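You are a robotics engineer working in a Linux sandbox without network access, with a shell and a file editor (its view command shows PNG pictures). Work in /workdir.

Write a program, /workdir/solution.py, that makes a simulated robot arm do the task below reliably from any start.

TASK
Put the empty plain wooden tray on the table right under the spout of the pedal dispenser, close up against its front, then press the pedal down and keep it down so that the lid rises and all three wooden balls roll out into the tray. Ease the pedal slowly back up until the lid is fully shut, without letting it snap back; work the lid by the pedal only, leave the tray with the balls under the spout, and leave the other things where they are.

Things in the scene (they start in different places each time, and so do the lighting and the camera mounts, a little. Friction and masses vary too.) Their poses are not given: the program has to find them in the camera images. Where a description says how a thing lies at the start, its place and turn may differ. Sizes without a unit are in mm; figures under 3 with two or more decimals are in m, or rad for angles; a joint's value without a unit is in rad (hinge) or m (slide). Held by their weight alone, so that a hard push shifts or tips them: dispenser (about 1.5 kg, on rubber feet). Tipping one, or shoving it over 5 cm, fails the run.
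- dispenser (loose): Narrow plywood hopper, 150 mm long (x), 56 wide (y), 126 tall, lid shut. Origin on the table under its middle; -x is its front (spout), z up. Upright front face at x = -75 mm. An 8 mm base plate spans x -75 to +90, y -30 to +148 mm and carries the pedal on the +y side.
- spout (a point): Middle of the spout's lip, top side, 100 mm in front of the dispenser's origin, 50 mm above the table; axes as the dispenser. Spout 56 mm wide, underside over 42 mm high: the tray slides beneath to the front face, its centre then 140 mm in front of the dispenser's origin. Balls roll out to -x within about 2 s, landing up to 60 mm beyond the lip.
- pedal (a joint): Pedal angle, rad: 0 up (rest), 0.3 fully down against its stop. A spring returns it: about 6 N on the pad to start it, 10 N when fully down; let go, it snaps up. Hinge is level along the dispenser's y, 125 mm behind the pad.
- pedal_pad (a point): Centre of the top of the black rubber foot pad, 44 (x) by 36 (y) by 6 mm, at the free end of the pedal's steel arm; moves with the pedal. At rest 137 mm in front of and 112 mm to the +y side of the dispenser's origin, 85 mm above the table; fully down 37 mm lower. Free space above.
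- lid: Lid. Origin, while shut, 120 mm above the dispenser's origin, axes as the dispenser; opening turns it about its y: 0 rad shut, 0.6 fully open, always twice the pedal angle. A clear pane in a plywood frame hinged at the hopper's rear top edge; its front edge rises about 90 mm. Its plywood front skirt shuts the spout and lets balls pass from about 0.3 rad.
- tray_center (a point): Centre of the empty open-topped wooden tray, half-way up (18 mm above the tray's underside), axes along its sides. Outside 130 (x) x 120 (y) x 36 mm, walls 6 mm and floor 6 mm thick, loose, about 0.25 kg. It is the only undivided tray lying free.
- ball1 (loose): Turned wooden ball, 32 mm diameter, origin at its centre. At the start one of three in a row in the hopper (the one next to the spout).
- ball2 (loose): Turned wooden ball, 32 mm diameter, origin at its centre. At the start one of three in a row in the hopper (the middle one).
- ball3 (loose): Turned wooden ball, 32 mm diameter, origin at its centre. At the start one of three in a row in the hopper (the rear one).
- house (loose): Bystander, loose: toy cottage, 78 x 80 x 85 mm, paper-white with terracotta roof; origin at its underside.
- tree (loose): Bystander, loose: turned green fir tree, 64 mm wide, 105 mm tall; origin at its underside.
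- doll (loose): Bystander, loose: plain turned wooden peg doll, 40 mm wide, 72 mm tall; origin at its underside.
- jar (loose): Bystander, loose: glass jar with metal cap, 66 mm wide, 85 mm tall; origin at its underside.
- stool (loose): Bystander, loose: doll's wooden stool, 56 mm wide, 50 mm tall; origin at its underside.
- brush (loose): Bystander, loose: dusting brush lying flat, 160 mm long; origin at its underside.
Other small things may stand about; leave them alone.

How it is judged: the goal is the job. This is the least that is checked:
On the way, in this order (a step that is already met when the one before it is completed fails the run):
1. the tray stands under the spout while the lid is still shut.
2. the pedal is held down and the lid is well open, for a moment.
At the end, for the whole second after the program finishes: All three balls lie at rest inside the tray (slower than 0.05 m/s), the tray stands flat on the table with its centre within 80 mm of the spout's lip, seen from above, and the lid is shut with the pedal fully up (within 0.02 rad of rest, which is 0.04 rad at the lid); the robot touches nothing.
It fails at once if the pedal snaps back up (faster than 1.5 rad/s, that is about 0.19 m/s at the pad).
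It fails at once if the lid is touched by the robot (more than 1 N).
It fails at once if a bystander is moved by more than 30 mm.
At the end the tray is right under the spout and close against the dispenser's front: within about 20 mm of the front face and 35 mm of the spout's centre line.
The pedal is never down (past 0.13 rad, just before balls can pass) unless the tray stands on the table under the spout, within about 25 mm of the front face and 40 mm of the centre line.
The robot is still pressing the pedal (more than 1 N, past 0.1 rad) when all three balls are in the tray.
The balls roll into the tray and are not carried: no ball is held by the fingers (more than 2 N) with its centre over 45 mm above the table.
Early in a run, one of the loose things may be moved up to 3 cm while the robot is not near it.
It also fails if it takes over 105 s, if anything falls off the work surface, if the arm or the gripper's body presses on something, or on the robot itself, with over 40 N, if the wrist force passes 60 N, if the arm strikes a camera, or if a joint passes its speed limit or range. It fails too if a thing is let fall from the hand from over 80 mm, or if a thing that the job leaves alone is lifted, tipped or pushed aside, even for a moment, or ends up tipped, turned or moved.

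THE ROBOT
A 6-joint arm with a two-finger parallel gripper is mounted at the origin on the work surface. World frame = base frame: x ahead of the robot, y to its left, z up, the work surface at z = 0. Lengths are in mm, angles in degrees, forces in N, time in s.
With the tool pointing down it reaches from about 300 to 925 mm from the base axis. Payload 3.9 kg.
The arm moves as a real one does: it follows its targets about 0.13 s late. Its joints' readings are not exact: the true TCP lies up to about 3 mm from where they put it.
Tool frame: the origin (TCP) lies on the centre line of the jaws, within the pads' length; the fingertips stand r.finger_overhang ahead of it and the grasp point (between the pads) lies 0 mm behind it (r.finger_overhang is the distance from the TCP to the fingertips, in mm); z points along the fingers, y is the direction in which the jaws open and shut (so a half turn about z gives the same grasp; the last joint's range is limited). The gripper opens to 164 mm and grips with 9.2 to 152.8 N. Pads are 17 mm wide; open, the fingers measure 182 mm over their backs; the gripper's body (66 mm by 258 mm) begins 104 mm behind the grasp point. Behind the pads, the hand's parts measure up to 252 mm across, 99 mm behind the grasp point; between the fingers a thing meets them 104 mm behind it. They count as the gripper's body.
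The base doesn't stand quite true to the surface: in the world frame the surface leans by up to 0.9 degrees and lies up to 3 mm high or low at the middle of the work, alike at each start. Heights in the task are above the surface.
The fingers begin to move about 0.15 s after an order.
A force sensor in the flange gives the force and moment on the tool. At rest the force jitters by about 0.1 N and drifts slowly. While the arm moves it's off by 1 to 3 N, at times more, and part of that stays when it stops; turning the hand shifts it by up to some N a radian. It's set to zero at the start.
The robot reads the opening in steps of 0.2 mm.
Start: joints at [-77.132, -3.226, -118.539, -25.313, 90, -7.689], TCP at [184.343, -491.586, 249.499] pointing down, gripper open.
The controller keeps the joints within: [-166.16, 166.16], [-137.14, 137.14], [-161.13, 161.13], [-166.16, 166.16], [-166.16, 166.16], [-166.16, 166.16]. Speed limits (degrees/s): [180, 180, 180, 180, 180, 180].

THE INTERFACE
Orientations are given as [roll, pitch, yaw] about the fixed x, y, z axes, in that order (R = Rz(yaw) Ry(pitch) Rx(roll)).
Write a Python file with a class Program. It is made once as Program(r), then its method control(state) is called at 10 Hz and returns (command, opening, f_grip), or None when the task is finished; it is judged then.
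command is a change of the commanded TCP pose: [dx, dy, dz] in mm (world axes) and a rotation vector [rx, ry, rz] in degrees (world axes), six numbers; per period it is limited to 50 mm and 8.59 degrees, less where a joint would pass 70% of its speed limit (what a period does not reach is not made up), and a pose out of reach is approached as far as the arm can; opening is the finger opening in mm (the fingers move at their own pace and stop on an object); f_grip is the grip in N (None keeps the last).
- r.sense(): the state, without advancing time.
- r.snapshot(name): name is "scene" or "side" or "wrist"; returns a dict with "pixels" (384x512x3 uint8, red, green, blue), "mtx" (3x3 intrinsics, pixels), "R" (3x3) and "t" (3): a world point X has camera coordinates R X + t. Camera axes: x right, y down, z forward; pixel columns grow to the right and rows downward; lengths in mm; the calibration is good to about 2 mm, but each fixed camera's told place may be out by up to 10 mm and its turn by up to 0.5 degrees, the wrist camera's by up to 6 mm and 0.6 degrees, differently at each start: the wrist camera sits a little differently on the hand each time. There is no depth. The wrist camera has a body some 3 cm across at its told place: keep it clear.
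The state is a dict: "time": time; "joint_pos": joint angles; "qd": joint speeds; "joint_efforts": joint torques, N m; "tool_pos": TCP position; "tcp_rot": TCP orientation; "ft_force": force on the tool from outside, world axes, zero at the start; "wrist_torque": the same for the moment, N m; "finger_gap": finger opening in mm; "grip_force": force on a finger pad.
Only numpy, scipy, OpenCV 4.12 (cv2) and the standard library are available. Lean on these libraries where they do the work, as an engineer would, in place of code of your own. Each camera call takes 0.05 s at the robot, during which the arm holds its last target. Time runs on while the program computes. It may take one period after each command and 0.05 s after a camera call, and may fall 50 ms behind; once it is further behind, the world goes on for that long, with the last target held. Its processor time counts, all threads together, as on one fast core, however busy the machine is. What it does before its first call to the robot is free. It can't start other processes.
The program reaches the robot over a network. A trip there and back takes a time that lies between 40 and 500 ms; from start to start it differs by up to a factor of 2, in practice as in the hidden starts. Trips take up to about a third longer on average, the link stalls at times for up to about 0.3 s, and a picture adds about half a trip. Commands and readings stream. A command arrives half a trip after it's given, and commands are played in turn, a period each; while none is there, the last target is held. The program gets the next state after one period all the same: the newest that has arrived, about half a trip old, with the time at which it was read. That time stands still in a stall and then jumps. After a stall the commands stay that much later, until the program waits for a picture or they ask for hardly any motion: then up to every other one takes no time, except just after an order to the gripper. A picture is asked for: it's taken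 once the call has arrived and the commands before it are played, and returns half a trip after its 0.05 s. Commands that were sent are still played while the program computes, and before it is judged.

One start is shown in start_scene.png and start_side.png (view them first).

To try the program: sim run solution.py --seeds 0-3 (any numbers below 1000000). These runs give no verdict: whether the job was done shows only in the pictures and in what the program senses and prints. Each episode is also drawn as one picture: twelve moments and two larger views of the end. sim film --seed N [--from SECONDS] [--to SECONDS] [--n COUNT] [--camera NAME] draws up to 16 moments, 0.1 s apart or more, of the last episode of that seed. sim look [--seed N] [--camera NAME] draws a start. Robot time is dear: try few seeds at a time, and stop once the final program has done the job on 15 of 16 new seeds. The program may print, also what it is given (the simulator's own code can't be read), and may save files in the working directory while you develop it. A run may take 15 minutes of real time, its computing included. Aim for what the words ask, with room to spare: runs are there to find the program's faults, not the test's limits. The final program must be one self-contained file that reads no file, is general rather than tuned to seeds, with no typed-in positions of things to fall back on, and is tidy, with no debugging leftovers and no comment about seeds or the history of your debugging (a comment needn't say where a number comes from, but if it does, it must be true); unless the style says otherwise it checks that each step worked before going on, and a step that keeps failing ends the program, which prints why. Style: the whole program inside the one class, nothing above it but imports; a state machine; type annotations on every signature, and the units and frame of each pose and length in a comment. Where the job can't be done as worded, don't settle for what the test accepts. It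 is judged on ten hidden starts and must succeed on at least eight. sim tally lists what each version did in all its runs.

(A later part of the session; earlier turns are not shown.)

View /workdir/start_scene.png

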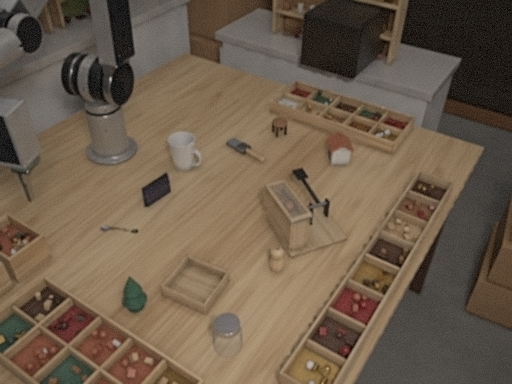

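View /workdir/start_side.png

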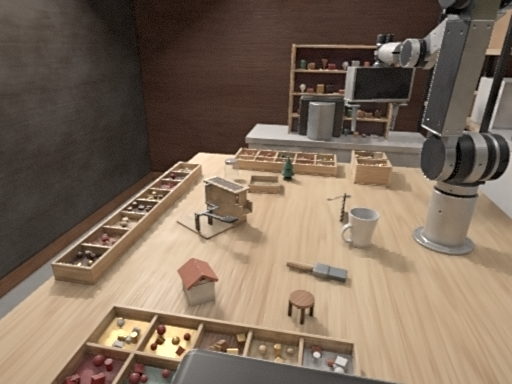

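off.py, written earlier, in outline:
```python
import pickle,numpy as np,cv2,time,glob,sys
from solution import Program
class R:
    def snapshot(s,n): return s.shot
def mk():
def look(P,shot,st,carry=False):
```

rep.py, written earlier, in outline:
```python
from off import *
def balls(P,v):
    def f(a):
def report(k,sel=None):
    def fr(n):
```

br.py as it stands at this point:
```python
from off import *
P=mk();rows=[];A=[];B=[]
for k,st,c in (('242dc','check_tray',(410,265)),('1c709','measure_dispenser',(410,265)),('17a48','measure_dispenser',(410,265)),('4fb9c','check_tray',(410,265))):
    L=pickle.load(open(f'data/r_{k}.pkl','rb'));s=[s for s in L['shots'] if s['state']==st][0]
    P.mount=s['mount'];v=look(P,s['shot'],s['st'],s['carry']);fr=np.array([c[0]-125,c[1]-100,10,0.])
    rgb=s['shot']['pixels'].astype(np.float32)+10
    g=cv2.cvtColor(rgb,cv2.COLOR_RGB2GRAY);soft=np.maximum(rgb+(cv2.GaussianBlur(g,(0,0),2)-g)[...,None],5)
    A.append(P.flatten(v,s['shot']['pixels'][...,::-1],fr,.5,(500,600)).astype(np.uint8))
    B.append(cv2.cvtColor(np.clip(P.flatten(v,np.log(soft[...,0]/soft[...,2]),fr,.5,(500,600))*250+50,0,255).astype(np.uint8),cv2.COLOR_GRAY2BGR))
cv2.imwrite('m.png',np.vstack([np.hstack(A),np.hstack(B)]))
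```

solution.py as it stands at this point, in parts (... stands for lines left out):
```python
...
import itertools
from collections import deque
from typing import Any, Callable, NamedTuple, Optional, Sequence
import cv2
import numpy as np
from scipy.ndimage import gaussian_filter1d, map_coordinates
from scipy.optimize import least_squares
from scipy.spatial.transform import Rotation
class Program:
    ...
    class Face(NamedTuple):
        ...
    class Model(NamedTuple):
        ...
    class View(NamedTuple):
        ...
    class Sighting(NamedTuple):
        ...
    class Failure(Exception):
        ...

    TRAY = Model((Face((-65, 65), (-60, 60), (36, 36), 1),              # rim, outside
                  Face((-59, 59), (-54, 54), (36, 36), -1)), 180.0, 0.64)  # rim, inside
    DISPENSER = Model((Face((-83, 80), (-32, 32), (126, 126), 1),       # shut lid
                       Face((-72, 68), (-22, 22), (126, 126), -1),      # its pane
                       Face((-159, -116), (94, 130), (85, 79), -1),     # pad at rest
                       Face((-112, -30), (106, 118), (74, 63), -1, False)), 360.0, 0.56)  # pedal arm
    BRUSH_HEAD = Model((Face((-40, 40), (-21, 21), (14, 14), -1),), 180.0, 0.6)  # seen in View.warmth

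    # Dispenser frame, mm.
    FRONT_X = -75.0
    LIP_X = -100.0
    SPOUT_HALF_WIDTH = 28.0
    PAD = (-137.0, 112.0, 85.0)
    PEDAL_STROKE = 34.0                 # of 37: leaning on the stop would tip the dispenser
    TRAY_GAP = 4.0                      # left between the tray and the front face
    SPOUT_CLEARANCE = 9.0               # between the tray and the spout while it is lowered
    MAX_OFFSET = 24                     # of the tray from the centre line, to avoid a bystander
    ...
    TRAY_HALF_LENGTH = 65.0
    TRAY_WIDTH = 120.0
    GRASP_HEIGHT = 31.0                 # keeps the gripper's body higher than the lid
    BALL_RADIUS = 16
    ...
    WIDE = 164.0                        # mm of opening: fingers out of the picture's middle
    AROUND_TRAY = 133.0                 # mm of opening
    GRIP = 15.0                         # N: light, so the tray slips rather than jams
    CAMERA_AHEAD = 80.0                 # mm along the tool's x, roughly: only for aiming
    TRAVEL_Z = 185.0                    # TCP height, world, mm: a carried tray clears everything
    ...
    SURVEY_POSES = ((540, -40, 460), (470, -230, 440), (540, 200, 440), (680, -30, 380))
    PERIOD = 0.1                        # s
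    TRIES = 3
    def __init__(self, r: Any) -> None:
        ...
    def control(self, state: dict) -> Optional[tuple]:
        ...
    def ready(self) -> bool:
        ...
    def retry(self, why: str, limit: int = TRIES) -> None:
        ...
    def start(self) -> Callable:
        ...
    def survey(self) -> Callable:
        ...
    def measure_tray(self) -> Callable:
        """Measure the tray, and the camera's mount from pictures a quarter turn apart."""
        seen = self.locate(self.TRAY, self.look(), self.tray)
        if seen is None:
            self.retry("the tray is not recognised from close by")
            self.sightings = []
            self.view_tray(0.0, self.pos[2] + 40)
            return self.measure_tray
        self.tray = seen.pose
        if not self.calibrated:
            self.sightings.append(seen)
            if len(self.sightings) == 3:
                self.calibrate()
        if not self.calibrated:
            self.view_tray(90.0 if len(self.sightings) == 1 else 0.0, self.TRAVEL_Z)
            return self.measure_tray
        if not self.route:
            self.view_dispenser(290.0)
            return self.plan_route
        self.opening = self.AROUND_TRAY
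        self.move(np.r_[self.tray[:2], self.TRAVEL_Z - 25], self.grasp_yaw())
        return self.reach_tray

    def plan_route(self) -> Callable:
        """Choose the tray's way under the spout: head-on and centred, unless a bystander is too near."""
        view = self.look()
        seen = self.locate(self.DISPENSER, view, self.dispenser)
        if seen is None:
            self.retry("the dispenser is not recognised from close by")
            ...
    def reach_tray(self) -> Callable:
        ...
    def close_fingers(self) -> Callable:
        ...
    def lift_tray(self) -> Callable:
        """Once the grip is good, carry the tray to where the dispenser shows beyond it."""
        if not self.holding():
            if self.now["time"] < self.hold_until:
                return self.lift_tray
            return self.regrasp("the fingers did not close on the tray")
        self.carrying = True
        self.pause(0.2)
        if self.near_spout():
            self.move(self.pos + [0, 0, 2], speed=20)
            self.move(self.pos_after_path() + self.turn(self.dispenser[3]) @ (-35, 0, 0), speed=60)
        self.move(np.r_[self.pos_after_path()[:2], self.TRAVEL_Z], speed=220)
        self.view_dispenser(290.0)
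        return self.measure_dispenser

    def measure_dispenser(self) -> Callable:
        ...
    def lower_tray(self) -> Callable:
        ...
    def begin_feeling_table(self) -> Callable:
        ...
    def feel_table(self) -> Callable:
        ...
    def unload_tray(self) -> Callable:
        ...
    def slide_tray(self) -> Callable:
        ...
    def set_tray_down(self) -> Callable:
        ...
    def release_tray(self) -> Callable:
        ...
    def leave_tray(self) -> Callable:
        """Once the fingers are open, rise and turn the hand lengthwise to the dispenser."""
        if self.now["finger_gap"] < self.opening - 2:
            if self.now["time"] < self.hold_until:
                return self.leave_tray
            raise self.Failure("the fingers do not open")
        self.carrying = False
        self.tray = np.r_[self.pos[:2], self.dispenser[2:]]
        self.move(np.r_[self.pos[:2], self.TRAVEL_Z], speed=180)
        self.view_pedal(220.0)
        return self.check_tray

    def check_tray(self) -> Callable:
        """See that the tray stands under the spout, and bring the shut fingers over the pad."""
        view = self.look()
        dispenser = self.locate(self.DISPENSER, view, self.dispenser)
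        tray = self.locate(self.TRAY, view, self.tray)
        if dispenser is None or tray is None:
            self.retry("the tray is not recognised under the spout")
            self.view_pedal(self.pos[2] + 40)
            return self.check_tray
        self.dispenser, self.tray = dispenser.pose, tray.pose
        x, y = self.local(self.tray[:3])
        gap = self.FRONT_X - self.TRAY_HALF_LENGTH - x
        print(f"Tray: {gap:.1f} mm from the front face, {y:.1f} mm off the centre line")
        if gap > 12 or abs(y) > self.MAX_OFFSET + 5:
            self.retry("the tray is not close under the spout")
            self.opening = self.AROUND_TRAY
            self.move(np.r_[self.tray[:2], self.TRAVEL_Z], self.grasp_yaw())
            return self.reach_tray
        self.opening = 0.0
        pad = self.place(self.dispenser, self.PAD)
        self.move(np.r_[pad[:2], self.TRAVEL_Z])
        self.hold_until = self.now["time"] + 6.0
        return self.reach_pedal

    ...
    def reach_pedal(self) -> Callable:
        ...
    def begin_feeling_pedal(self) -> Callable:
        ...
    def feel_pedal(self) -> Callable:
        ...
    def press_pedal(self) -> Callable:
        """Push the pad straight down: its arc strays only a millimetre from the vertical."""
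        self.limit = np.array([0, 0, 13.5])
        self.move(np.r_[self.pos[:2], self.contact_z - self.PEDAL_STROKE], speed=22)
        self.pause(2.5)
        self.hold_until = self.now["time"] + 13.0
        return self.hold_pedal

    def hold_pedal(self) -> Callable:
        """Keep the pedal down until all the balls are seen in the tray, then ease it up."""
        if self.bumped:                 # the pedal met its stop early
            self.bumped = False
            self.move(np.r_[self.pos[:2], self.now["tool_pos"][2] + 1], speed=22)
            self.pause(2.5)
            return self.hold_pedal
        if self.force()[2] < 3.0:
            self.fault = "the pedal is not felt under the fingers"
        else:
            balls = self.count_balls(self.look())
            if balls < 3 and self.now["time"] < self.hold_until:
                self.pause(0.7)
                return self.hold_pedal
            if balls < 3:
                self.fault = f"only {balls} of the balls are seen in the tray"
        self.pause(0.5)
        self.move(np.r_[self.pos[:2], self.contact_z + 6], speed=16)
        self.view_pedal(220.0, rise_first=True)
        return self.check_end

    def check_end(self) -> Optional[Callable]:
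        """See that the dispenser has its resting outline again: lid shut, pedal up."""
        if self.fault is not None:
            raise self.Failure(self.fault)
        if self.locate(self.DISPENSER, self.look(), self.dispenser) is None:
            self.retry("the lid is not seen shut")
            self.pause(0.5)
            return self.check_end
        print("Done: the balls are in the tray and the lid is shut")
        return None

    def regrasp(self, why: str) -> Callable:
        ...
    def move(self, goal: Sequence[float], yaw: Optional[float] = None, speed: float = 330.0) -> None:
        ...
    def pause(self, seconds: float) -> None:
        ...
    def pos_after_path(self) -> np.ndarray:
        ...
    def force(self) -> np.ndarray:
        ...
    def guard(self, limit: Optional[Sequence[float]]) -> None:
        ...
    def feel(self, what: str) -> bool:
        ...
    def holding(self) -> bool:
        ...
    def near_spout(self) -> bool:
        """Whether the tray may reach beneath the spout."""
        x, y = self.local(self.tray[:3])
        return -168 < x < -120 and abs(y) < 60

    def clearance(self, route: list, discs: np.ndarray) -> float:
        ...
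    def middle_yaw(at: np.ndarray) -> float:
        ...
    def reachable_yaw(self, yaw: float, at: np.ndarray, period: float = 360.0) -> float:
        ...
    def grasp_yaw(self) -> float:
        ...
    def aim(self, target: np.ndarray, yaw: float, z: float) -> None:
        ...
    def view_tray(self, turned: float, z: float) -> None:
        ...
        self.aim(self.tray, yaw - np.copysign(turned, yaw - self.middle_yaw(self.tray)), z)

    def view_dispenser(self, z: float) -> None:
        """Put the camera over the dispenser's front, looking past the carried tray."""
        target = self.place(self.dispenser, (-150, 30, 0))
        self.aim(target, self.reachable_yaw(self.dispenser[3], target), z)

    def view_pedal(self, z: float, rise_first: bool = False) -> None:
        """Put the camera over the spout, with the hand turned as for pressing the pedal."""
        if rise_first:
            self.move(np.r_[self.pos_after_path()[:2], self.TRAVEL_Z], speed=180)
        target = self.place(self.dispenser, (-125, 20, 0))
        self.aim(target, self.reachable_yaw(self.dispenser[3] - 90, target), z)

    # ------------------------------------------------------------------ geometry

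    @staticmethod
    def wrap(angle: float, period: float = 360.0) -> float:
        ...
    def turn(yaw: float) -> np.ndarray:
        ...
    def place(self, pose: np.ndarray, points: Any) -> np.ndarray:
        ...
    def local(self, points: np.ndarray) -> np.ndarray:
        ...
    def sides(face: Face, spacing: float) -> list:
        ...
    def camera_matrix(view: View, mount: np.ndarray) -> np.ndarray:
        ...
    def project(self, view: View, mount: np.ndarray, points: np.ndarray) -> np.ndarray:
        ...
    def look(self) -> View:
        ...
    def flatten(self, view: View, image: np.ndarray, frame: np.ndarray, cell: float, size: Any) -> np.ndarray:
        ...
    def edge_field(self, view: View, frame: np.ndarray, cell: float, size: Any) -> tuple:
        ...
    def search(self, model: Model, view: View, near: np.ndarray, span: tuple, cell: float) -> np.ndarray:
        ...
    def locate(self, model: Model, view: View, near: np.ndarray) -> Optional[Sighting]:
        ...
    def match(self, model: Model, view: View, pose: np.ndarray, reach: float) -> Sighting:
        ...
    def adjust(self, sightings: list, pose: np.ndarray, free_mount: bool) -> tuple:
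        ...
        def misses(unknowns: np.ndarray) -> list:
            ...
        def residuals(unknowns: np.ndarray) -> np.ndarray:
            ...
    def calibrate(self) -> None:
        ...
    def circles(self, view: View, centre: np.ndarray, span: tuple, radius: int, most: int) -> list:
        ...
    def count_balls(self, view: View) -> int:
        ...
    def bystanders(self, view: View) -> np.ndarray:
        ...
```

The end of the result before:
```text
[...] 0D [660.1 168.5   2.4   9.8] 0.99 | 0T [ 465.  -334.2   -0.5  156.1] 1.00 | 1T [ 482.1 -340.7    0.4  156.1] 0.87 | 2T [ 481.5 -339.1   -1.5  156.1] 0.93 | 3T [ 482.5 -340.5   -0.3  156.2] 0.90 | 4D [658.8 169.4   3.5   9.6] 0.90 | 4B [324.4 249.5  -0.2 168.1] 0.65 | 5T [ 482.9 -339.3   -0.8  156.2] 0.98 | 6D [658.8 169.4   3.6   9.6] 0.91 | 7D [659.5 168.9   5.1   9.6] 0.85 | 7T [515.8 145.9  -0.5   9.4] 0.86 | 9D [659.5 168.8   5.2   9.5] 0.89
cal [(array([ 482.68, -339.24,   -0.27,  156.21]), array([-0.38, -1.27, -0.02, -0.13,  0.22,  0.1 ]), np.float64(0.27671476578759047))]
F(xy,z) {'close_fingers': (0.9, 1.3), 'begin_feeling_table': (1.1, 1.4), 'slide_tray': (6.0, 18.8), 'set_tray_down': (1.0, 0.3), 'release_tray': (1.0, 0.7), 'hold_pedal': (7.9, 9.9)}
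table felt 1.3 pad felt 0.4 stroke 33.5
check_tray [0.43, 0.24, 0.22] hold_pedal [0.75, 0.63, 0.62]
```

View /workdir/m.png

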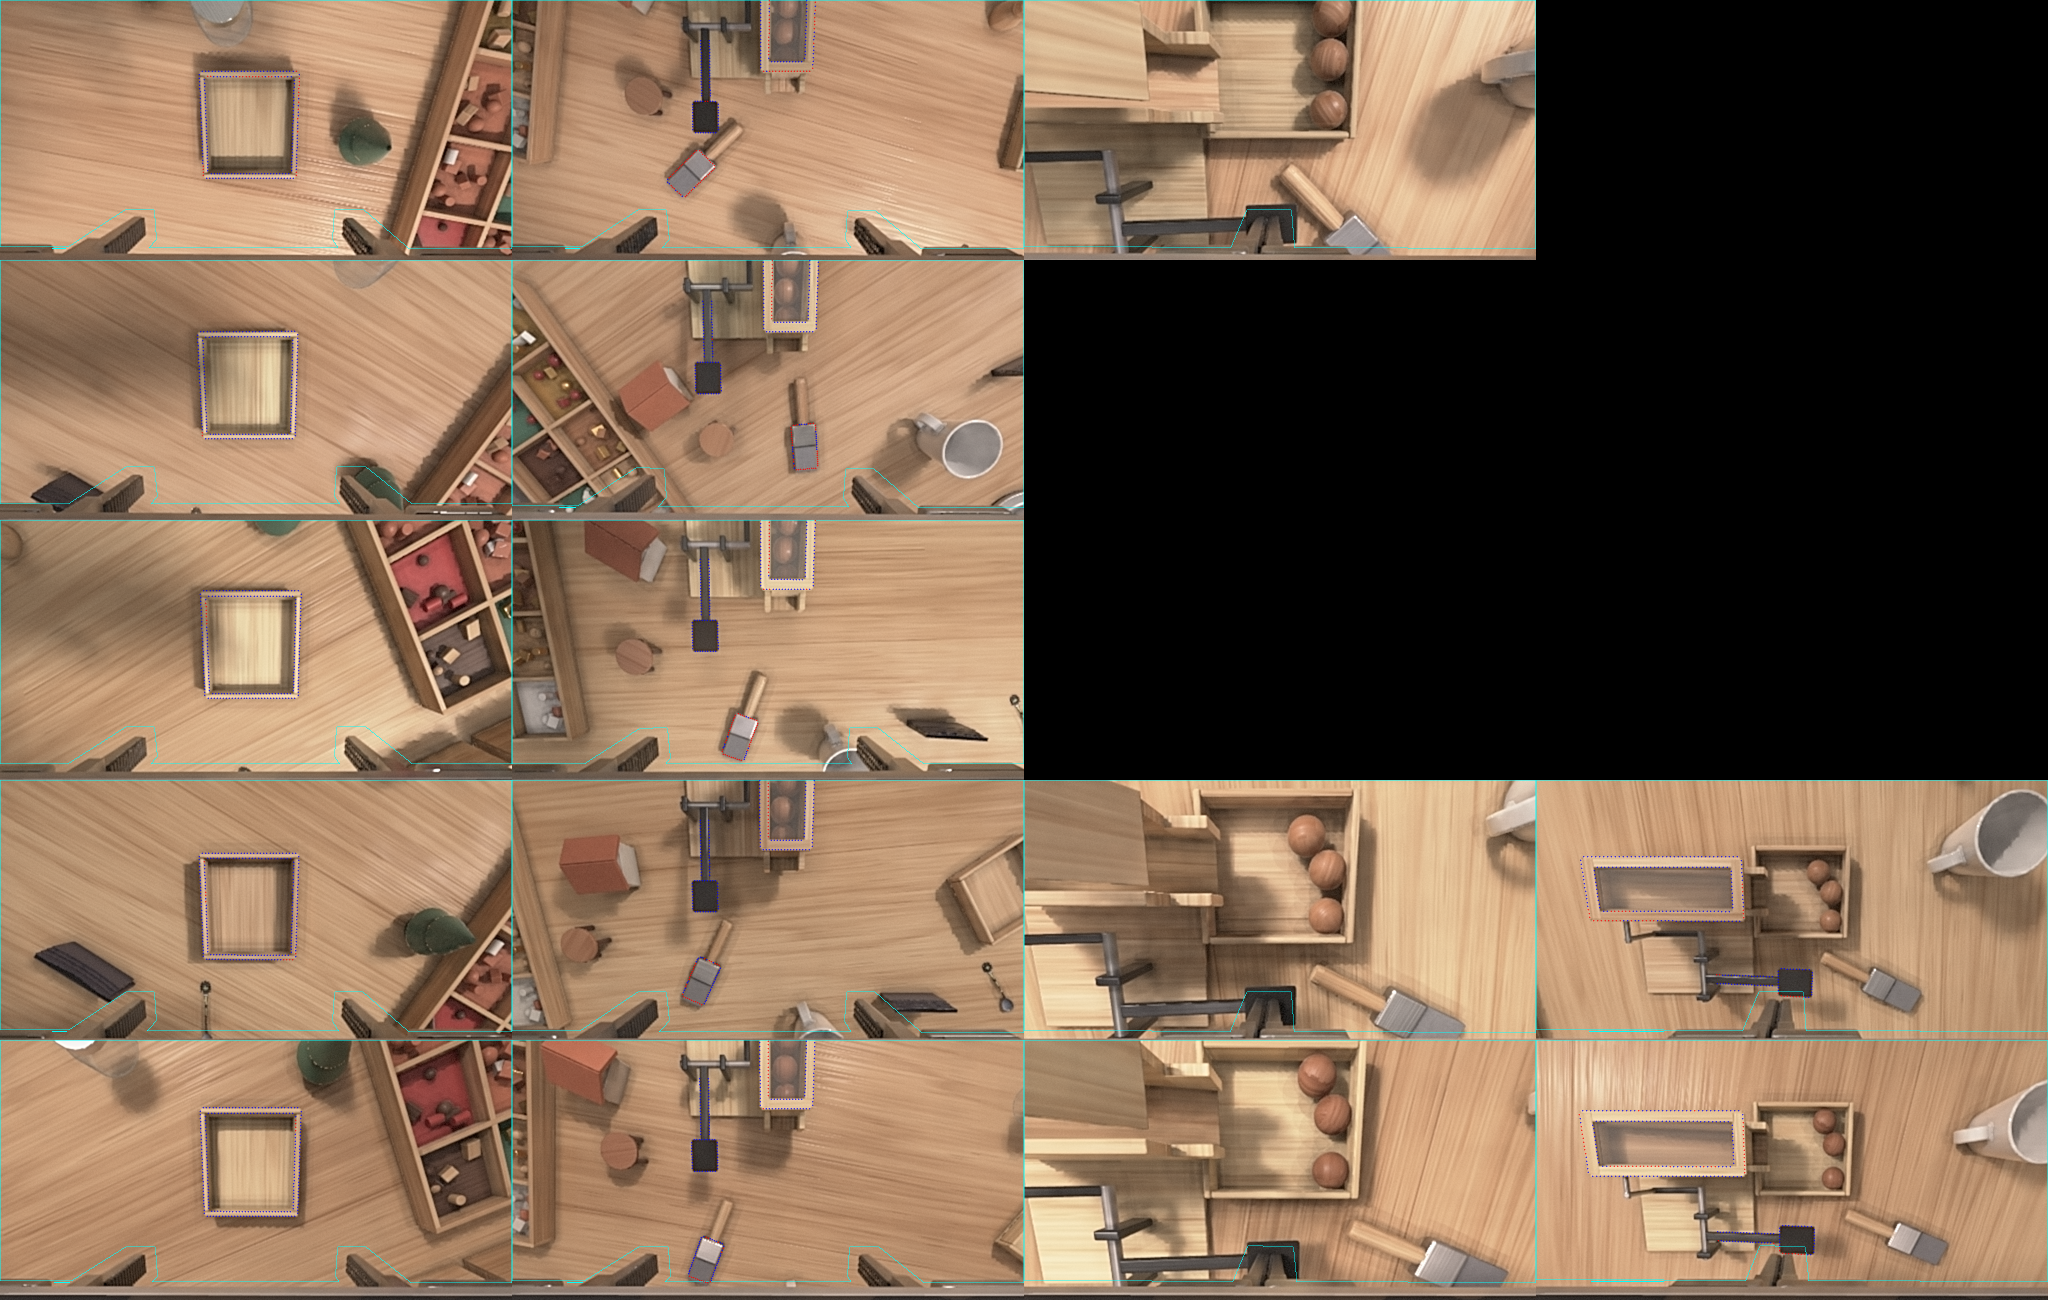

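```bash
cd /workdir; python3 - <<'E'
s=open('solution.py').read()
def rep(a,b):
    global s
    assert s.count(a)==1,a
    s=s.replace(a,b)
def between(a,b,new):
    global s
    i=s.index(a);j=s.index(b,i) if b else len(s)
    s=s[:i]+new+s[j:]
rep("Face((-40, 40), (-21, 21), (14, 14), -1),), 180.0, 0.6)","Face((-39, 39), (-20, 20), (14, 14), -1),), 180.0, 0.55)")
rep("tray = self.locate(self.TRAY, view, self.tray)","tray = self.locate(self.TRAY._replace(support=0.5), view, self.tray)  # the spout hides part of it")
rep('self.now["time"] + 13.0','self.now["time"] + 9.0')
between('''        else:
            balls = self.count_balls''',"        self.pause(0.5)\n        self.move(np.r_[self.pos[:2], self.contact_z + 6]",'''        elif self.count_balls(self.look()) < 3 and self.now["time"] < self.hold_until:
            self.pause(0.7)
            return self.hold_pedal
''')
rep('''"""Keep the pedal down until all the balls are seen in the tray, then ease it up."""''',
    '''"""Keep the pedal down until the balls are seen in the tray or long overdue, then ease it up."""''')
between('''        """See that the dispenser has its resting''','''        print("Done''','''        """See that the lid is shut, the pedal up, and all the balls in the tray."""
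        if self.fault is not None:
            raise self.Failure(self.fault)
        view = self.look()
        shut = self.locate(self.DISPENSER, view, self.dispenser) is not None
        if not shut or self.count_balls(view) < 3:
            self.retry("not all three balls are seen in the tray" if shut else "the lid is not seen shut")
            # From further in front the camera sees beneath the spout.
            self.move(self.pos + self.turn(self.dispenser[3]) @ (-35, 0, 0))
            return self.check_end
''')
rep('''            self.move(self.pos_after_path() + self.turn(self.dispenser[3]) @ (-35, 0, 0), speed=60)''',
    '''            self.move(np.r_[self.place(self.dispenser, self.route[0])[:2], self.pos[2] + 2], speed=40)''')
rep("abs(y) < 60","abs(y) < 92")
rep('''        self.aim(target, self.reachable_yaw(self.dispenser[3] - 90, target), z)''',
'''        middle = self.middle_yaw(self.place(self.dispenser, self.PAD))
        self.aim(target, middle + np.clip(self.wrap(self.dispenser[3] - 90 - middle), -157, 157), z)''')
rep('''    def view_pedal(self, z: float, rise_first: bool = False) -> None:
        """Put the camera over the spout, with the hand turned as for pressing the pedal."""
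        if rise_first:
            self.move(np.r_[self.pos_after_path()[:2], self.TRAVEL_Z], speed=180)
''','''    def view_pedal(self, z: float) -> None:
        """Put the camera over the tray, the hand lengthwise to the dispenser and so clear of the lid."""
''')
rep("        self.view_pedal(220.0, rise_first=True)","        self.move(np.r_[self.pos[:2], self.TRAVEL_Z], speed=180)\n        self.view_pedal(220.0)")
open('solution.py','w').write(s)
E
cat > bt3.py <<'E'
from off import *
import rep
P=mk();ol=P.locate
for k in ('4fb9c','77151','f9919','8ddc7','4118b','1c709','17a48'):
    L=pickle.load(open(f'data/r_{k}.pkl','rb'));P.dispenser=[f for f in L['fits'] if f[1]=='D'][-1][2]
    for s in L['shots']:
        P.mount=s['mount'];v=look(P,s['shot'],s['st'],s['carry']);P.tray=s['tray']
        if s['state']=='plan_route':
            P.locate=lambda *a:(lambda r:(print(k,'brush',r and (r.pose,round(r.support,2))),r)[1])(ol(*a));P.bystanders(v)
        if s['state']=='check_end': print(k,'balls from above',rep.balls(P,v))
E
python3 bt3.py; awk 'length>115{print FILENAME": "FNR": "length}' solution.py; cat solution.py
```

```text
4fb9c brush (array([354.7 , 281.97,   0.24, 147.86]), 0.84)
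77151 brush (array([365.44, 283.96,  -0.01, 154.35]), 0.78)
f9919 brush (array([295.11, 250.68,   0.68, 157.3 ]), 0.9)
8ddc7 brush (array([370.38, 266.06,  -0.09, 148.76]), 0.83)
8ddc7 balls from above [0.63, 0.55, 0.54]
4118b brush (array([324.41, 249.58,  -0.07, 167.71]), 0.9)
4118b balls from above [0.78, 0.67, 0.64]
1c709 balls from above [0.56, 0.39, 0.37]
17a48 balls from above [0.69, 0.59, 0.56]
solution.py: 729: 118
solution.py: 741: 123
"""Put the tray under the pedal dispenser's spout and dispense the three balls into it."""
import itertools
from collections import deque
from typing import Any, Callable, NamedTuple, Optional, Sequence

import cv2
import numpy as np
from scipy.ndimage import gaussian_filter1d, map_coordinates
from scipy.optimize import least_squares
from scipy.spatial.transform import Rotation


class Program:
    """State machine: find, grasp and place the tray, then work the pedal.

    Lengths are in mm, angles in degrees, forces in N and times in s. A thing's pose is
    [x, y, z, yaw] in the world frame, with its origin under its middle. The tool
    always points down, so its pose is a world position and a world yaw.
    """

    class Face(NamedTuple):
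        """An upward rectangle whose sides show as brightness edges; mm, its thing's frame."""
        x: tuple
        y: tuple
        z: tuple                        # at x[0] and at x[1]
        sign: int                       # 1: brighter than its surroundings, -1: darker
        ends: bool = True               # whether the sides at x[0] and x[1] show too

    class Model(NamedTuple):
        """What a thing looks like from above."""
        faces: tuple
        period: float                   # degrees of yaw after which it looks the same
        support: float                  # share of its edges that must be found

    class View(NamedTuple):
        """A wrist picture, prepared for measuring."""
        light: np.ndarray               # log of the brightness
        warmth: np.ndarray              # log of red over blue: high on wood, low on grey
        gaudy: np.ndarray               # True where the colour is far from that of bare wood
        seen: np.ndarray                # 0 where the hand or its load is in the way, else 1
        mtx: np.ndarray                 # intrinsics, pixels
        rot: np.ndarray                 # told rotation, world to camera
        shift: np.ndarray               # told translation, world to camera, mm

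    class Sighting(NamedTuple):
        """A model fitted to one picture."""
        view: Any
        pose: np.ndarray                # world frame, mm and degrees
        points: np.ndarray              # model points matched to an edge: mm, the thing's frame
        pixels: np.ndarray              # where each one's edge is
        normals: np.ndarray             # unit image vectors across the edge, towards the bright side
        support: float                  # share of a face's visible points that are matched, on average

    class Failure(Exception):
        """A step that cannot be made to work."""

    TRAY = Model((Face((-65, 65), (-60, 60), (36, 36), 1),              # rim, outside
                  Face((-59, 59), (-54, 54), (36, 36), -1)), 180.0, 0.64)  # rim, inside
    DISPENSER = Model((Face((-83, 80), (-32, 32), (126, 126), 1),       # shut lid
                       Face((-72, 68), (-22, 22), (126, 126), -1),      # its pane
                       Face((-159, -116), (94, 130), (85, 79), -1),     # pad at rest
                       Face((-112, -30), (106, 118), (74, 63), -1, False)), 360.0, 0.56)  # pedal arm
    BRUSH_HEAD = Model((Face((-39, 39), (-20, 20), (14, 14), -1),), 180.0, 0.55)  # seen in View.warmth

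    # Dispenser frame, mm.
    FRONT_X = -75.0
    LIP_X = -100.0
    SPOUT_HALF_WIDTH = 28.0
    PAD = (-137.0, 112.0, 85.0)
    PEDAL_STROKE = 34.0                 # of 37: leaning on the stop would tip the dispenser
    TRAY_GAP = 4.0                      # left between the tray and the front face
    SPOUT_CLEARANCE = 9.0               # between the tray and the spout while it is lowered
    MAX_OFFSET = 24                     # of the tray from the centre line, to avoid a bystander
    # Tray frame, mm.
    TRAY_HALF_LENGTH = 65.0
    TRAY_WIDTH = 120.0
    GRASP_HEIGHT = 31.0                 # keeps the gripper's body higher than the lid
    BALL_RADIUS = 16
    # Hand.
    WIDE = 164.0                        # mm of opening: fingers out of the picture's middle
    AROUND_TRAY = 133.0                 # mm of opening
    GRIP = 15.0                         # N: light, so the tray slips rather than jams
    CAMERA_AHEAD = 80.0                 # mm along the tool's x, roughly: only for aiming
    TRAVEL_Z = 185.0                    # TCP height, world, mm: a carried tray clears everything
    # TCP x, y, z (world, mm) from which the arm's working area is searched, in turn.
    SURVEY_POSES = ((540, -40, 460), (470, -230, 440), (540, 200, 440), (680, -30, 380))
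    PERIOD = 0.1                        # s
    TRIES = 3

    def __init__(self, r: Any) -> None:
        cv2.setNumThreads(1)
        self.r = r
        self.state: Optional[Callable[[], Any]] = self.start
        self.now: dict = {}
        self.pos = np.zeros(3)          # commanded TCP position, world, mm
        self.yaw = 0.0                  # commanded tool yaw, world, degrees
        self.path: deque = deque()      # commands still to be sent
        self.opening = self.WIDE
        self.idle = 0                   # periods since the last command that asked for motion
        self.forces: deque = deque(maxlen=3)
        self.tare = np.zeros(3)         # force reading without contact, world, N
        self.limit: Optional[np.ndarray] = None  # force (world, N) that stops the motion in hand
        self.bumped = False
        self.tries: dict = {}
        # Correction to the told wrist camera: shift (mm) and rotation vector (degrees), camera frame.
        self.mount = np.zeros(6)
        self.calibrated = False
        self.sightings: list = []       # of the tray, for the calibration
        self.tray = np.zeros(4)         # poses, world; all zero until found
        self.dispenser = np.zeros(4)
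        self.route: list = []           # the tray's way in along the table: x, y, z, mm, dispenser frame
        self.heading = np.zeros(3)      # unit world vector along which the tray slides in
        self.carrying = False
        self.floor_z = 0.0              # TCP height (world, mm) at which a feeling move gives up
        self.contact_z = 0.0            # TCP height (world, mm) of the last contact felt
        self.hold_until = 0.0           # s
        self.fault: Optional[str] = None

    # ------------------------------------------------------------------ control loop

    def control(self, state: dict) -> Optional[tuple]:
        """Play the queued motion; once the arm has arrived, run the current state."""
        self.now = state
        self.forces.append(np.asarray(state["ft_force"], float))
        if self.limit is not None and self.force() @ self.limit > self.limit @ self.limit:
            self.path.clear()
            self.limit = None
            self.bumped = True
        try:
            if not self.path and self.ready():
                if self.state is None:
                    return None
                self.limit = None
                self.state = self.state()
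        except self.Failure as why:
            print(f"Stopped: {why}")
            return None
        command = self.path.popleft() if self.path else np.zeros(6)
        self.pos = self.pos + command[:3]
        self.yaw += command[5]
        self.idle = 0 if command.any() else self.idle + 1
        return command, self.opening, self.GRIP

    def ready(self) -> bool:
        """Whether the current state may run: most wait until the arm stands at its target."""
        if self.bumped or self.state in (self.start, self.feel_table, self.unload_tray, self.feel_pedal,
                                         self.press_pedal):
            return True
        miss = np.linalg.norm(self.now["tool_pos"] - self.pos)
        turn = abs(self.wrap(self.now["tcp_rot"][2] - self.yaw))
        load = np.linalg.norm(self.force()) if self.state == self.hold_pedal else 0.0  # the arm gives
        still = np.abs(self.now["qd"]).max() < 0.6
        if self.idle >= 2 and still and miss < 1.0 + 0.15 * load and turn < 0.3:
            return True
        if self.idle < 20 or not still:
            return False
        if miss > 3.0 + 0.3 * load or turn > 1.0:
            self.retry("the arm does not reach its target")
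            goal, yaw = self.pos, self.yaw
            self.pos = np.array(self.now["tool_pos"], float)
            self.yaw += self.wrap(self.now["tcp_rot"][2] - self.yaw)
            self.move(goal, yaw, speed=60)
            return False
        return True

    def retry(self, why: str, limit: int = TRIES) -> None:
        """Count a failed attempt, and give up when it keeps happening."""
        self.tries[why] = self.tries.get(why, 0) + 1
        if self.tries[why] >= limit:
            raise self.Failure(why)
        print(f"Trying again: {why}")

    # ------------------------------------------------------------------ states: the tray

    def start(self) -> Callable:
        """Point the tool straight down and rise to the first survey pose."""
        self.pos = np.array(self.now["tool_pos"], float)
        self.yaw = float(self.now["tcp_rot"][2])
        down = Rotation.from_euler("xyz", [180, 0, self.yaw], degrees=True)
        lean = down * Rotation.from_euler("xyz", self.now["tcp_rot"], degrees=True).inv()
        self.path.append(np.r_[0, 0, 0, lean.as_rotvec(degrees=True)])
        self.move(self.SURVEY_POSES[0], 0.0)
        return self.survey

    def survey(self) -> Callable:
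        """Find the dispenser and the tray from high up."""
        view = self.look()
        for model, pose in ((self.DISPENSER, self.dispenser), (self.TRAY, self.tray)):
            if not pose.any():
                rough = self.search(model, view, np.r_[self.pos[:2], 0, 0] + [40, 0, 0, 0], (300, 520), 2.5)
                seen = self.locate(model, view, rough)
                if seen is not None:
                    pose[:] = seen.pose
        if self.dispenser.any() and self.tray.any():
            self.view_tray(0.0, 250.0)
            return self.measure_tray
        why = "the tray or the dispenser is not found"
        self.retry(why, len(self.SURVEY_POSES))
        self.move(self.SURVEY_POSES[self.tries[why]], 0.0)
        return self.survey

    def measure_tray(self) -> Callable:
        """Measure the tray, and the camera's mount from pictures a quarter turn apart."""
        seen = self.locate(self.TRAY, self.look(), self.tray)
        if seen is None:
            self.retry("the tray is not recognised from close by")
            self.sightings = []
            self.view_tray(0.0, self.pos[2] + 40)
            return self.measure_tray
        self.tray = seen.pose
        if not self.calibrated:
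            self.sightings.append(seen)
            if len(self.sightings) == 3:
                self.calibrate()
        if not self.calibrated:
            self.view_tray(90.0 if len(self.sightings) == 1 else 0.0, self.TRAVEL_Z)
            return self.measure_tray
        if not self.route:
            self.view_dispenser(290.0)
            return self.plan_route
        self.opening = self.AROUND_TRAY
        self.move(np.r_[self.tray[:2], self.TRAVEL_Z - 25], self.grasp_yaw())
        return self.reach_tray

    def plan_route(self) -> Callable:
        """Choose the tray's way under the spout: head-on and centred, unless a bystander is too near."""
        view = self.look()
        seen = self.locate(self.DISPENSER, view, self.dispenser)
        if seen is None:
            self.retry("the dispenser is not recognised from close by")
            self.view_dispenser(self.pos[2] + 50)
            return self.plan_route
        self.dispenser = seen.pose
        discs = self.bystanders(view)
        home_x = self.FRONT_X - self.TRAY_GAP - self.TRAY_HALF_LENGTH
        front_x = self.LIP_X - self.SPOUT_CLEARANCE - self.TRAY_HALF_LENGTH
        side_y = -self.SPOUT_HALF_WIDTH - self.SPOUT_CLEARANCE - self.TRAY_WIDTH / 2
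        routes = []                     # best first; only towards -y, since the pedal is on the other side
        for y in range(0, -self.MAX_OFFSET - 1, -4):
            routes.append([(front_x, y, 0), (home_x, y, 0)])
            routes.append([(home_x - 4, side_y, 0), (home_x - 4, y, 0), (home_x, y, 0)])
        self.route = max(routes, key=lambda route: min(self.clearance(route, discs), 8.0))
        if self.clearance(self.route, discs) < 0:
            raise self.Failure("a bystander lies where the tray has to stand, and may not be moved")
        self.view_tray(0.0, self.TRAVEL_Z)
        return self.measure_tray

    def reach_tray(self) -> Callable:
        """Lower the fingers on either side of the tray."""
        grasp = self.place(self.tray, (0, 0, self.GRASP_HEIGHT))
        self.guard((0, 0, 8))
        self.move(grasp + [0, 0, 35], speed=150)
        self.move(grasp, speed=40)
        return self.close_fingers

    def close_fingers(self) -> Callable:
        if self.bumped:
            return self.regrasp("the fingers met something on the way to the tray")
        self.opening = self.TRAY_WIDTH - 15
        self.hold_until = self.now["time"] + 3.0
        return self.lift_tray

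    def lift_tray(self) -> Callable:
        """Once the grip is good, carry the tray to where the dispenser shows beyond it."""
        if not self.holding():
            if self.now["time"] < self.hold_until:
                return self.lift_tray
            return self.regrasp("the fingers did not close on the tray")
        self.carrying = True
        self.pause(0.2)
        if self.near_spout():
            self.move(self.pos + [0, 0, 2], speed=20)
            self.move(np.r_[self.place(self.dispenser, self.route[0])[:2], self.pos[2] + 2], speed=40)
        self.move(np.r_[self.pos_after_path()[:2], self.TRAVEL_Z], speed=220)
        self.view_dispenser(290.0)
        return self.measure_dispenser

    def measure_dispenser(self) -> Callable:
        """Measure the dispenser afresh and bring the tray above the start of its way in."""
        if not self.holding():
            raise self.Failure("the tray has slipped from the fingers")
        seen = self.locate(self.DISPENSER, self.look(), self.dispenser)
        if seen is None:
            self.retry("the dispenser is not recognised from close by")
            self.view_dispenser(self.pos[2] + 50)
            return self.measure_dispenser
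        self.dispenser = seen.pose
        spot = self.place(self.dispenser, self.route[0])
        self.move(np.r_[spot[:2], self.TRAVEL_Z], self.reachable_yaw(self.dispenser[3], spot))
< truncated lines 301-510 >
...))

    @staticmethod
    def middle_yaw(at: np.ndarray) -> float:
        """Tool yaw with the last joint about mid-range when the TCP is at `at` (world, mm)."""
        return float(np.degrees(np.arctan2(at[1], at[0]))) - 7.0

    def reachable_yaw(self, yaw: float, at: np.ndarray, period: float = 360.0) -> float:
        """Of the yaws equal to `yaw`, the one nearest mid-range of the last joint at `at` (world, mm)."""
        middle = self.middle_yaw(at)
        return middle + self.wrap(yaw - middle, period)

    def grasp_yaw(self) -> float:
        """Tool yaw that puts the jaws across the tray's width."""
        return self.reachable_yaw(self.tray[3], self.tray, 180.0)

    def aim(self, target: np.ndarray, yaw: float, z: float) -> None:
        """Put the camera above `target` (world, mm), with the tool at `yaw` and the TCP at height `z`."""
        self.move(np.r_[target[:2] - self.CAMERA_AHEAD * self.turn(yaw)[:2, 0], z], yaw)

    def view_tray(self, turned: float, z: float) -> None:
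        """Put the camera over the tray, `turned` degrees from the grasp, TCP at height `z`."""
        yaw = self.grasp_yaw()
        self.opening = self.WIDE
        self.aim(self.tray, yaw - np.copysign(turned, yaw - self.middle_yaw(self.tray)), z)

    def view_dispenser(self, z: float) -> None:
        """Put the camera over the dispenser's front, looking past the carried tray."""
        target = self.place(self.dispenser, (-150, 30, 0))
        self.aim(target, self.reachable_yaw(self.dispenser[3], target), z)

    def view_pedal(self, z: float) -> None:
        """Put the camera over the tray, the hand lengthwise to the dispenser and so clear of the lid."""
        target = self.place(self.dispenser, (-125, 20, 0))
        middle = self.middle_yaw(self.place(self.dispenser, self.PAD))
        self.aim(target, middle + np.clip(self.wrap(self.dispenser[3] - 90 - middle), -157, 157), z)

    # ------------------------------------------------------------------ geometry

    @staticmethod
    def wrap(angle: float, period: float = 360.0) -> float:
        return (angle + period / 2) % period - period / 2

    @staticmethod
    def turn(yaw: float) -> np.ndarray:
        cos, sin = np.cos(np.radians(yaw)), np.sin(np.radians(yaw))
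        return np.array([[cos, -sin, 0], [sin, cos, 0], [0, 0, 1]])

    def place(self, pose: np.ndarray, points: Any) -> np.ndarray:
        """World coordinates (mm) of `points` (mm) given in the frame `pose`."""
        return np.asarray(points, float) @ self.turn(pose[3]).T + pose[:3]

    def local(self, points: np.ndarray) -> np.ndarray:
        """x and y (mm) in the dispenser's frame of world `points` (mm)."""
        return ((points - self.dispenser[:3]) @ self.turn(self.dispenser[3]))[..., :2]

    @staticmethod
    def sides(face: Face, spacing: float) -> list:
        """Per side: points `spacing` mm apart and the unit vector to the bright side, in the thing's frame."""
        (x0, x1), (y0, y1), (z0, z1) = face[:3]
        lines = [((x0, y0, z0), (x1, y0, z1), (0, 1, 0)), ((x0, y1, z0), (x1, y1, z1), (0, -1, 0))]
        if face.ends:
            lines += [((x0, y0, z0), (x0, y1, z0), (1, 0, 0)), ((x1, y0, z1), (x1, y1, z1), (-1, 0, 0))]
        return [(np.linspace(a, b, max(int(np.linalg.norm(np.subtract(b, a)) / spacing), 4) + 2)[1:-1],
                 face.sign * np.array(inward, float)) for a, b, inward in lines]

    @staticmethod
    def camera_matrix(view: View, mount: np.ndarray) -> np.ndarray:
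        """3x4 projection from the world (mm) to pixels, with the mount corrected."""
        fix = cv2.Rodrigues(np.radians(mount[3:]))[0]
        return view.mtx @ np.c_[fix @ view.rot, fix @ view.shift + mount[:3]]

    def project(self, view: View, mount: np.ndarray, points: np.ndarray) -> np.ndarray:
        """Pixels (column, row) of world `points` (mm)."""
        camera = self.camera_matrix(view, mount)
        rays = points @ camera[:, :3].T + camera[:, 3]
        return rays[:, :2] / rays[:, 2:]

    # ------------------------------------------------------------------ vision

    def look(self) -> View:
        """Take a wrist picture and work out what the hand hides in it."""
        shot = self.r.snapshot("wrist")
        rgb = shot["pixels"].astype(np.float32) + 10
        seen = np.ones(rgb.shape[:2], np.uint8)
        colour = np.diff(np.log(cv2.GaussianBlur(rgb, (0, 0), 1.2)), axis=2)
        view = self.View(np.log(cv2.cvtColor(rgb, cv2.COLOR_RGB2GRAY)), -colour.sum(axis=2),
                         np.zeros(seen.shape, bool), seen, shot["mtx"], shot["R"], shot["t"])
        half = self.now["finger_gap"] / 2
        boxes = [((-90, 29), (-250, 250), (-104, -99)),                 # body and fingers: mm, tool frame
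                 ((-13, 13), (half - 5, half + 18), (-100, 14)),
                 ((-13, 13), (-half - 18, -half + 5), (-100, 14))]
        if self.carrying:
            boxes.append(((-70, 71), (-66, 66), (0, self.GRASP_HEIGHT)))
        tool = Rotation.from_euler("xyz", self.now["tcp_rot"], degrees=True)
        for box in boxes:
            corners = tool.apply(list(itertools.product(*box))) + self.now["tool_pos"]
            pixels = np.rint(self.project(view, self.mount, corners)).astype(np.int32)
            cv2.fillConvexPoly(seen, cv2.convexHull(pixels), 0)
        view.gaudy[:] = np.linalg.norm(colour - np.median(colour[seen > 0], axis=0), axis=2) > 0.17
        return view

    def flatten(self, view: View, image: np.ndarray, frame: np.ndarray, cell: float, size: Any) -> np.ndarray:
        """Resample `image` on the x-y plane of the world pose `frame`, at `cell` mm a pixel."""
        plane = np.vstack([np.c_[self.turn(frame[3])[:, :2] * cell, frame[:3]], [0, 0, 1]])
        return cv2.warpPerspective(image.astype(np.float32), self.camera_matrix(view, self.mount) @ plane,
                                   (int(size[0]), int(size[1])), flags=cv2.INTER_LINEAR | cv2.WARP_INVERSE_MAP)

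    def edge_field(self, view: View, frame: np.ndarray, cell: float, size: Any) -> tuple:
        """Brightness gradient (x, y) on a plane as for `flatten`: unit length at any clear edge."""
        flat = cv2.GaussianBlur(self.flatten(view, view.light, frame, cell, size), (0, 0), 0.7)
        seen = cv2.erode(self.flatten(view, view.seen, frame, cell, size), np.ones((5, 5))) > 0.99
        dx, dy = cv2.Sobel(flat, -1, 1, 0, scale=1 / 8), cv2.Sobel(flat, -1, 0, 1, scale=1 / 8)
        scale = seen / np.sqrt(dx * dx + dy * dy + np.float32(0.025 ** 2))
        return dx * scale, dy * scale

    def search(self, model: Model, view: View, near: np.ndarray, span: tuple, cell: float) -> np.ndarray:
        """World pose, within `span` (x, y; mm) of `near`, at which the model's edges match best."""
        count = (np.array(span) / cell).astype(int) * 2 + 1
        border = int(max(np.hypot(np.abs(f.x).max(), np.abs(f.y).max()) for f in model.faces) / cell) + 2
        first = near[:2] - count // 2 * cell
        layers = [(self.edge_field(view, np.r_[first - border * cell, near[2] + np.mean(face.z), 0], cell,
                                   count + 2 * border), self.sides(face, 18.0)) for face in model.faces]
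        handicap = np.zeros(count[::-1], np.float32)
        if model is self.TRAY:          # the divided trays have coloured floors
            gaudy = self.flatten(view, view.gaudy, np.r_[first, near[2], 0], cell, count)
            handicap = -20 * cv2.blur(gaudy, (int(70 / cell),) * 2)
        best, pose = -np.inf, near
        for yaw in np.arange(0, model.period, cell * 1.2):
            turn = self.turn(yaw)
            score = handicap.copy()
            for (dx, dy), sides in layers:
                for points, bright in sides:
                    nx, ny, _ = (turn @ bright).tolist()
                    across = cv2.addWeighted(dx, nx, dy, ny, 0)
                    for x, y, _ in np.rint(points @ turn.T / cell).astype(int) + border:
                        score += across[y:y + count[1], x:x + count[0]]
            _, top, _, where = cv2.minMaxLoc(score)
            if top > best:
                best, pose = top, np.r_[first + np.array(where) * cell, near[2], yaw]
        return pose

    def locate(self, model: Model, view: View, near: np.ndarray) -> Optional[Sighting]:
        """Find `model` within 50 mm of the world pose `near` and fit it; None if it is not there."""
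        pose = self.search(model, view, near, (50, 50), 1.6)
        if abs(self.wrap(pose[3] - near[3])) > model.period / 2:
            pose[3] += model.period     # the same look, but the frame it had before
        for reach in (3.0, 2.0, 1.5, 1.2):
            seen = self.match(model, view, pose, reach)
            if len(seen.points) < 25:
                return None
            pose = self.adjust([seen], pose, False)[0]
        return seen._replace(pose=pose) if seen.support > model.support else None

    def match(self, model: Model, view: View, pose: np.ndarray, reach: float) -> Sighting:
        """Seek each visible model point's edge within `reach` pixels of where `pose` puts it."""
        rows = [(index, point, vector) for index, face in enumerate(model.faces)
                for side, vector in self.sides(face, 4.0) for point in side]
        faces, points, bright = (np.array(column) for column in zip(*rows))
        pixels, beside, along = (self.project(view, self.mount, self.place(pose, points + step))
                                 for step in (0, bright, np.cross(bright, (0, 0, 1))))
        along = (along - pixels) / np.linalg.norm(along - pixels, axis=1, keepdims=True)
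        normals = along[:, ::-1] * (1, -1)
        normals *= np.sign(((beside - pixels) * normals).sum(axis=1, keepdims=True))
        offsets = np.arange(-6, 6.01, 0.25)
        line = pixels[:, None] + offsets[:, None] * normals[:, None]
        profile = sum(map_coordinates(view.light, (line + k * along[:, None]).T[::-1], order=1, mode="nearest").T
                      for k in (-1, 0, 1)) / 3
        rise = 4 * gaussian_filter1d(profile, 2.5, order=1, mode="nearest")
        peak = np.where(np.abs(offsets) <= reach + 0.25, rise, -np.inf).argmax(axis=1)
        visible = map_coordinates(view.seen, line[:, 12:-12:6].T[::-1], order=0).all(axis=0)
        found = visible & (np.abs(offsets[peak]) <= reach) & (rise[np.arange(len(rise)), peak] > 0.025)
        edge = pixels + offsets[peak, None] * normals
        shares = np.bincount(faces, found) / np.maximum(np.bincount(faces, visible), np.bincount(faces) / 3)
        return self.Sighting(view, pose, points[found], edge[found], normals[found], float(shares.mean()))

    def adjust(self, sightings: list, pose: np.ndarray, free_mount: bool) -> tuple:
        """Least-squares pose and mount for the matched edges, and the worst picture's median miss (pixels)."""
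        # Unknowns: the pose, how far bright areas bleed over their edges (pixels), the mount.
        guess = np.r_[pose, 0.0, self.mount] if free_mount else np.r_[pose, 0.0]
        stiffness = np.array([0, 0, 0.3, 0, 1, 0.3, 0.3, 0.4, 3, 3, 3])[:len(guess)]

        def misses(unknowns: np.ndarray) -> list:
            mount = unknowns[5:] if free_mount else self.mount
            return [((s.pixels - self.project(s.view, mount, self.place(unknowns, s.points))) * s.normals)
                    .sum(axis=1) + unknowns[4] for s in sightings]

        def residuals(unknowns: np.ndarray) -> np.ndarray:
            errors = np.concatenate(misses(unknowns))
            return np.r_[errors / (1 + (errors / 0.7) ** 2) ** 0.25, unknowns * stiffness]

        best = least_squares(residuals, guess, method="lm", xtol=1e-7, ftol=1e-5).x
        return best[:4], best[5:], max(np.median(np.abs(miss)) for miss in misses(best))

    def calibrate(self) -> None:
        """Fit the camera's mount to the sightings of the tray; they disagree if it moved meanwhile."""
        pose, mount, miss = self.adjust(self.sightings, self.tray, True)
        self.calibrated = miss < 0.6 and np.linalg.norm(mount[:3]) < 14
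        if self.calibrated:
            self.tray, self.mount = pose, mount
        else:
            self.retry("the pictures of the tray disagree", 4)
            self.sightings = self.sightings[-1:]

    def circles(self, view: View, centre: np.ndarray, span: tuple, radius: int, most: int) -> list:
        """World centres (mm) of level circles of `radius` mm, within `span` (x, y; mm) of the pose `centre`."""
        reach = radius + 4
        half = np.array(span) + reach
        dx, dy = self.edge_field(view, np.r_[self.place(centre, np.r_[-half, 0]), centre[3]], 1.0, 2 * half + 1)
        y, x = np.mgrid[-reach:reach + 1, -reach:reach + 1]
        ring = np.exp(-(np.hypot(x, y) - radius) ** 2 / 2)
        ring = ring / ring.sum() * np.exp(2j * np.arctan2(y, x))
        # With angles doubled an edge counts whichever side is the brighter, and straight grain cancels.
        score = (cv2.matchTemplate(dx * dx - dy * dy, ring.real.astype(np.float32), cv2.TM_CCORR)
                 + cv2.matchTemplate(2 * dx * dy, ring.imag.astype(np.float32), cv2.TM_CCORR))
        found = []
        for _ in range(most):
            _, top, _, where = cv2.minMaxLoc(score)
            if top < 0.39:
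                break
            found.append(self.place(centre, np.r_[np.subtract(where, span), 0]))
            cv2.circle(score, where, int(1.6 * radius), 0, -1)
        return found

    def count_balls(self, view: View) -> int:
        return len(self.circles(view, self.tray + [0, 0, 6 + self.BALL_RADIUS, 0], (46, 41), self.BALL_RADIUS, 3))

    def bystanders(self, view: View) -> np.ndarray:
        """Discs (x, y, radius; mm, dispenser frame) covering the brush and the stool, if before the spout."""
        centre = np.r_[self.place(self.dispenser, (-200, 0, 0)), self.dispenser[3]]
        discs = [np.r_[self.local(seat), 28] for seat in self.circles(view, centre + [0, 0, 50, 0], (95, 150), 28, 1)]
        # The pedal and the pane are as grey as the brush's head: hide them.
        seen = view.seen.copy()
        for face in self.DISPENSER.faces:
            points = self.place(self.dispenser, np.vstack([side for side, _ in self.sides(face, 4.0)]))
            hull = cv2.convexHull(np.rint(self.project(view, self.mount, points)).astype(np.int32))
            cv2.fillConvexPoly(seen, hull, 0)
            cv2.polylines(seen, [hull], True, 0, 7)
        view = view._replace(light=view.warmth, seen=seen)
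        head = self.locate(self.BRUSH_HEAD, view, self.search(self.BRUSH_HEAD, view, centre, (230, 230), 2.5))
        if head is not None:
            # The handle hardly shows on the table, so one is assumed at either end of the head.
            spots = [(x, 0, 0) for x in range(-112, 113, 8)] + list(itertools.product(range(-30, 31, 10), (-11, 11), (0,)))
            discs += [np.r_[spot, 10] for spot in self.local(self.place(head.pose, spots))]
        return np.reshape(discs, (-1, 3))
```

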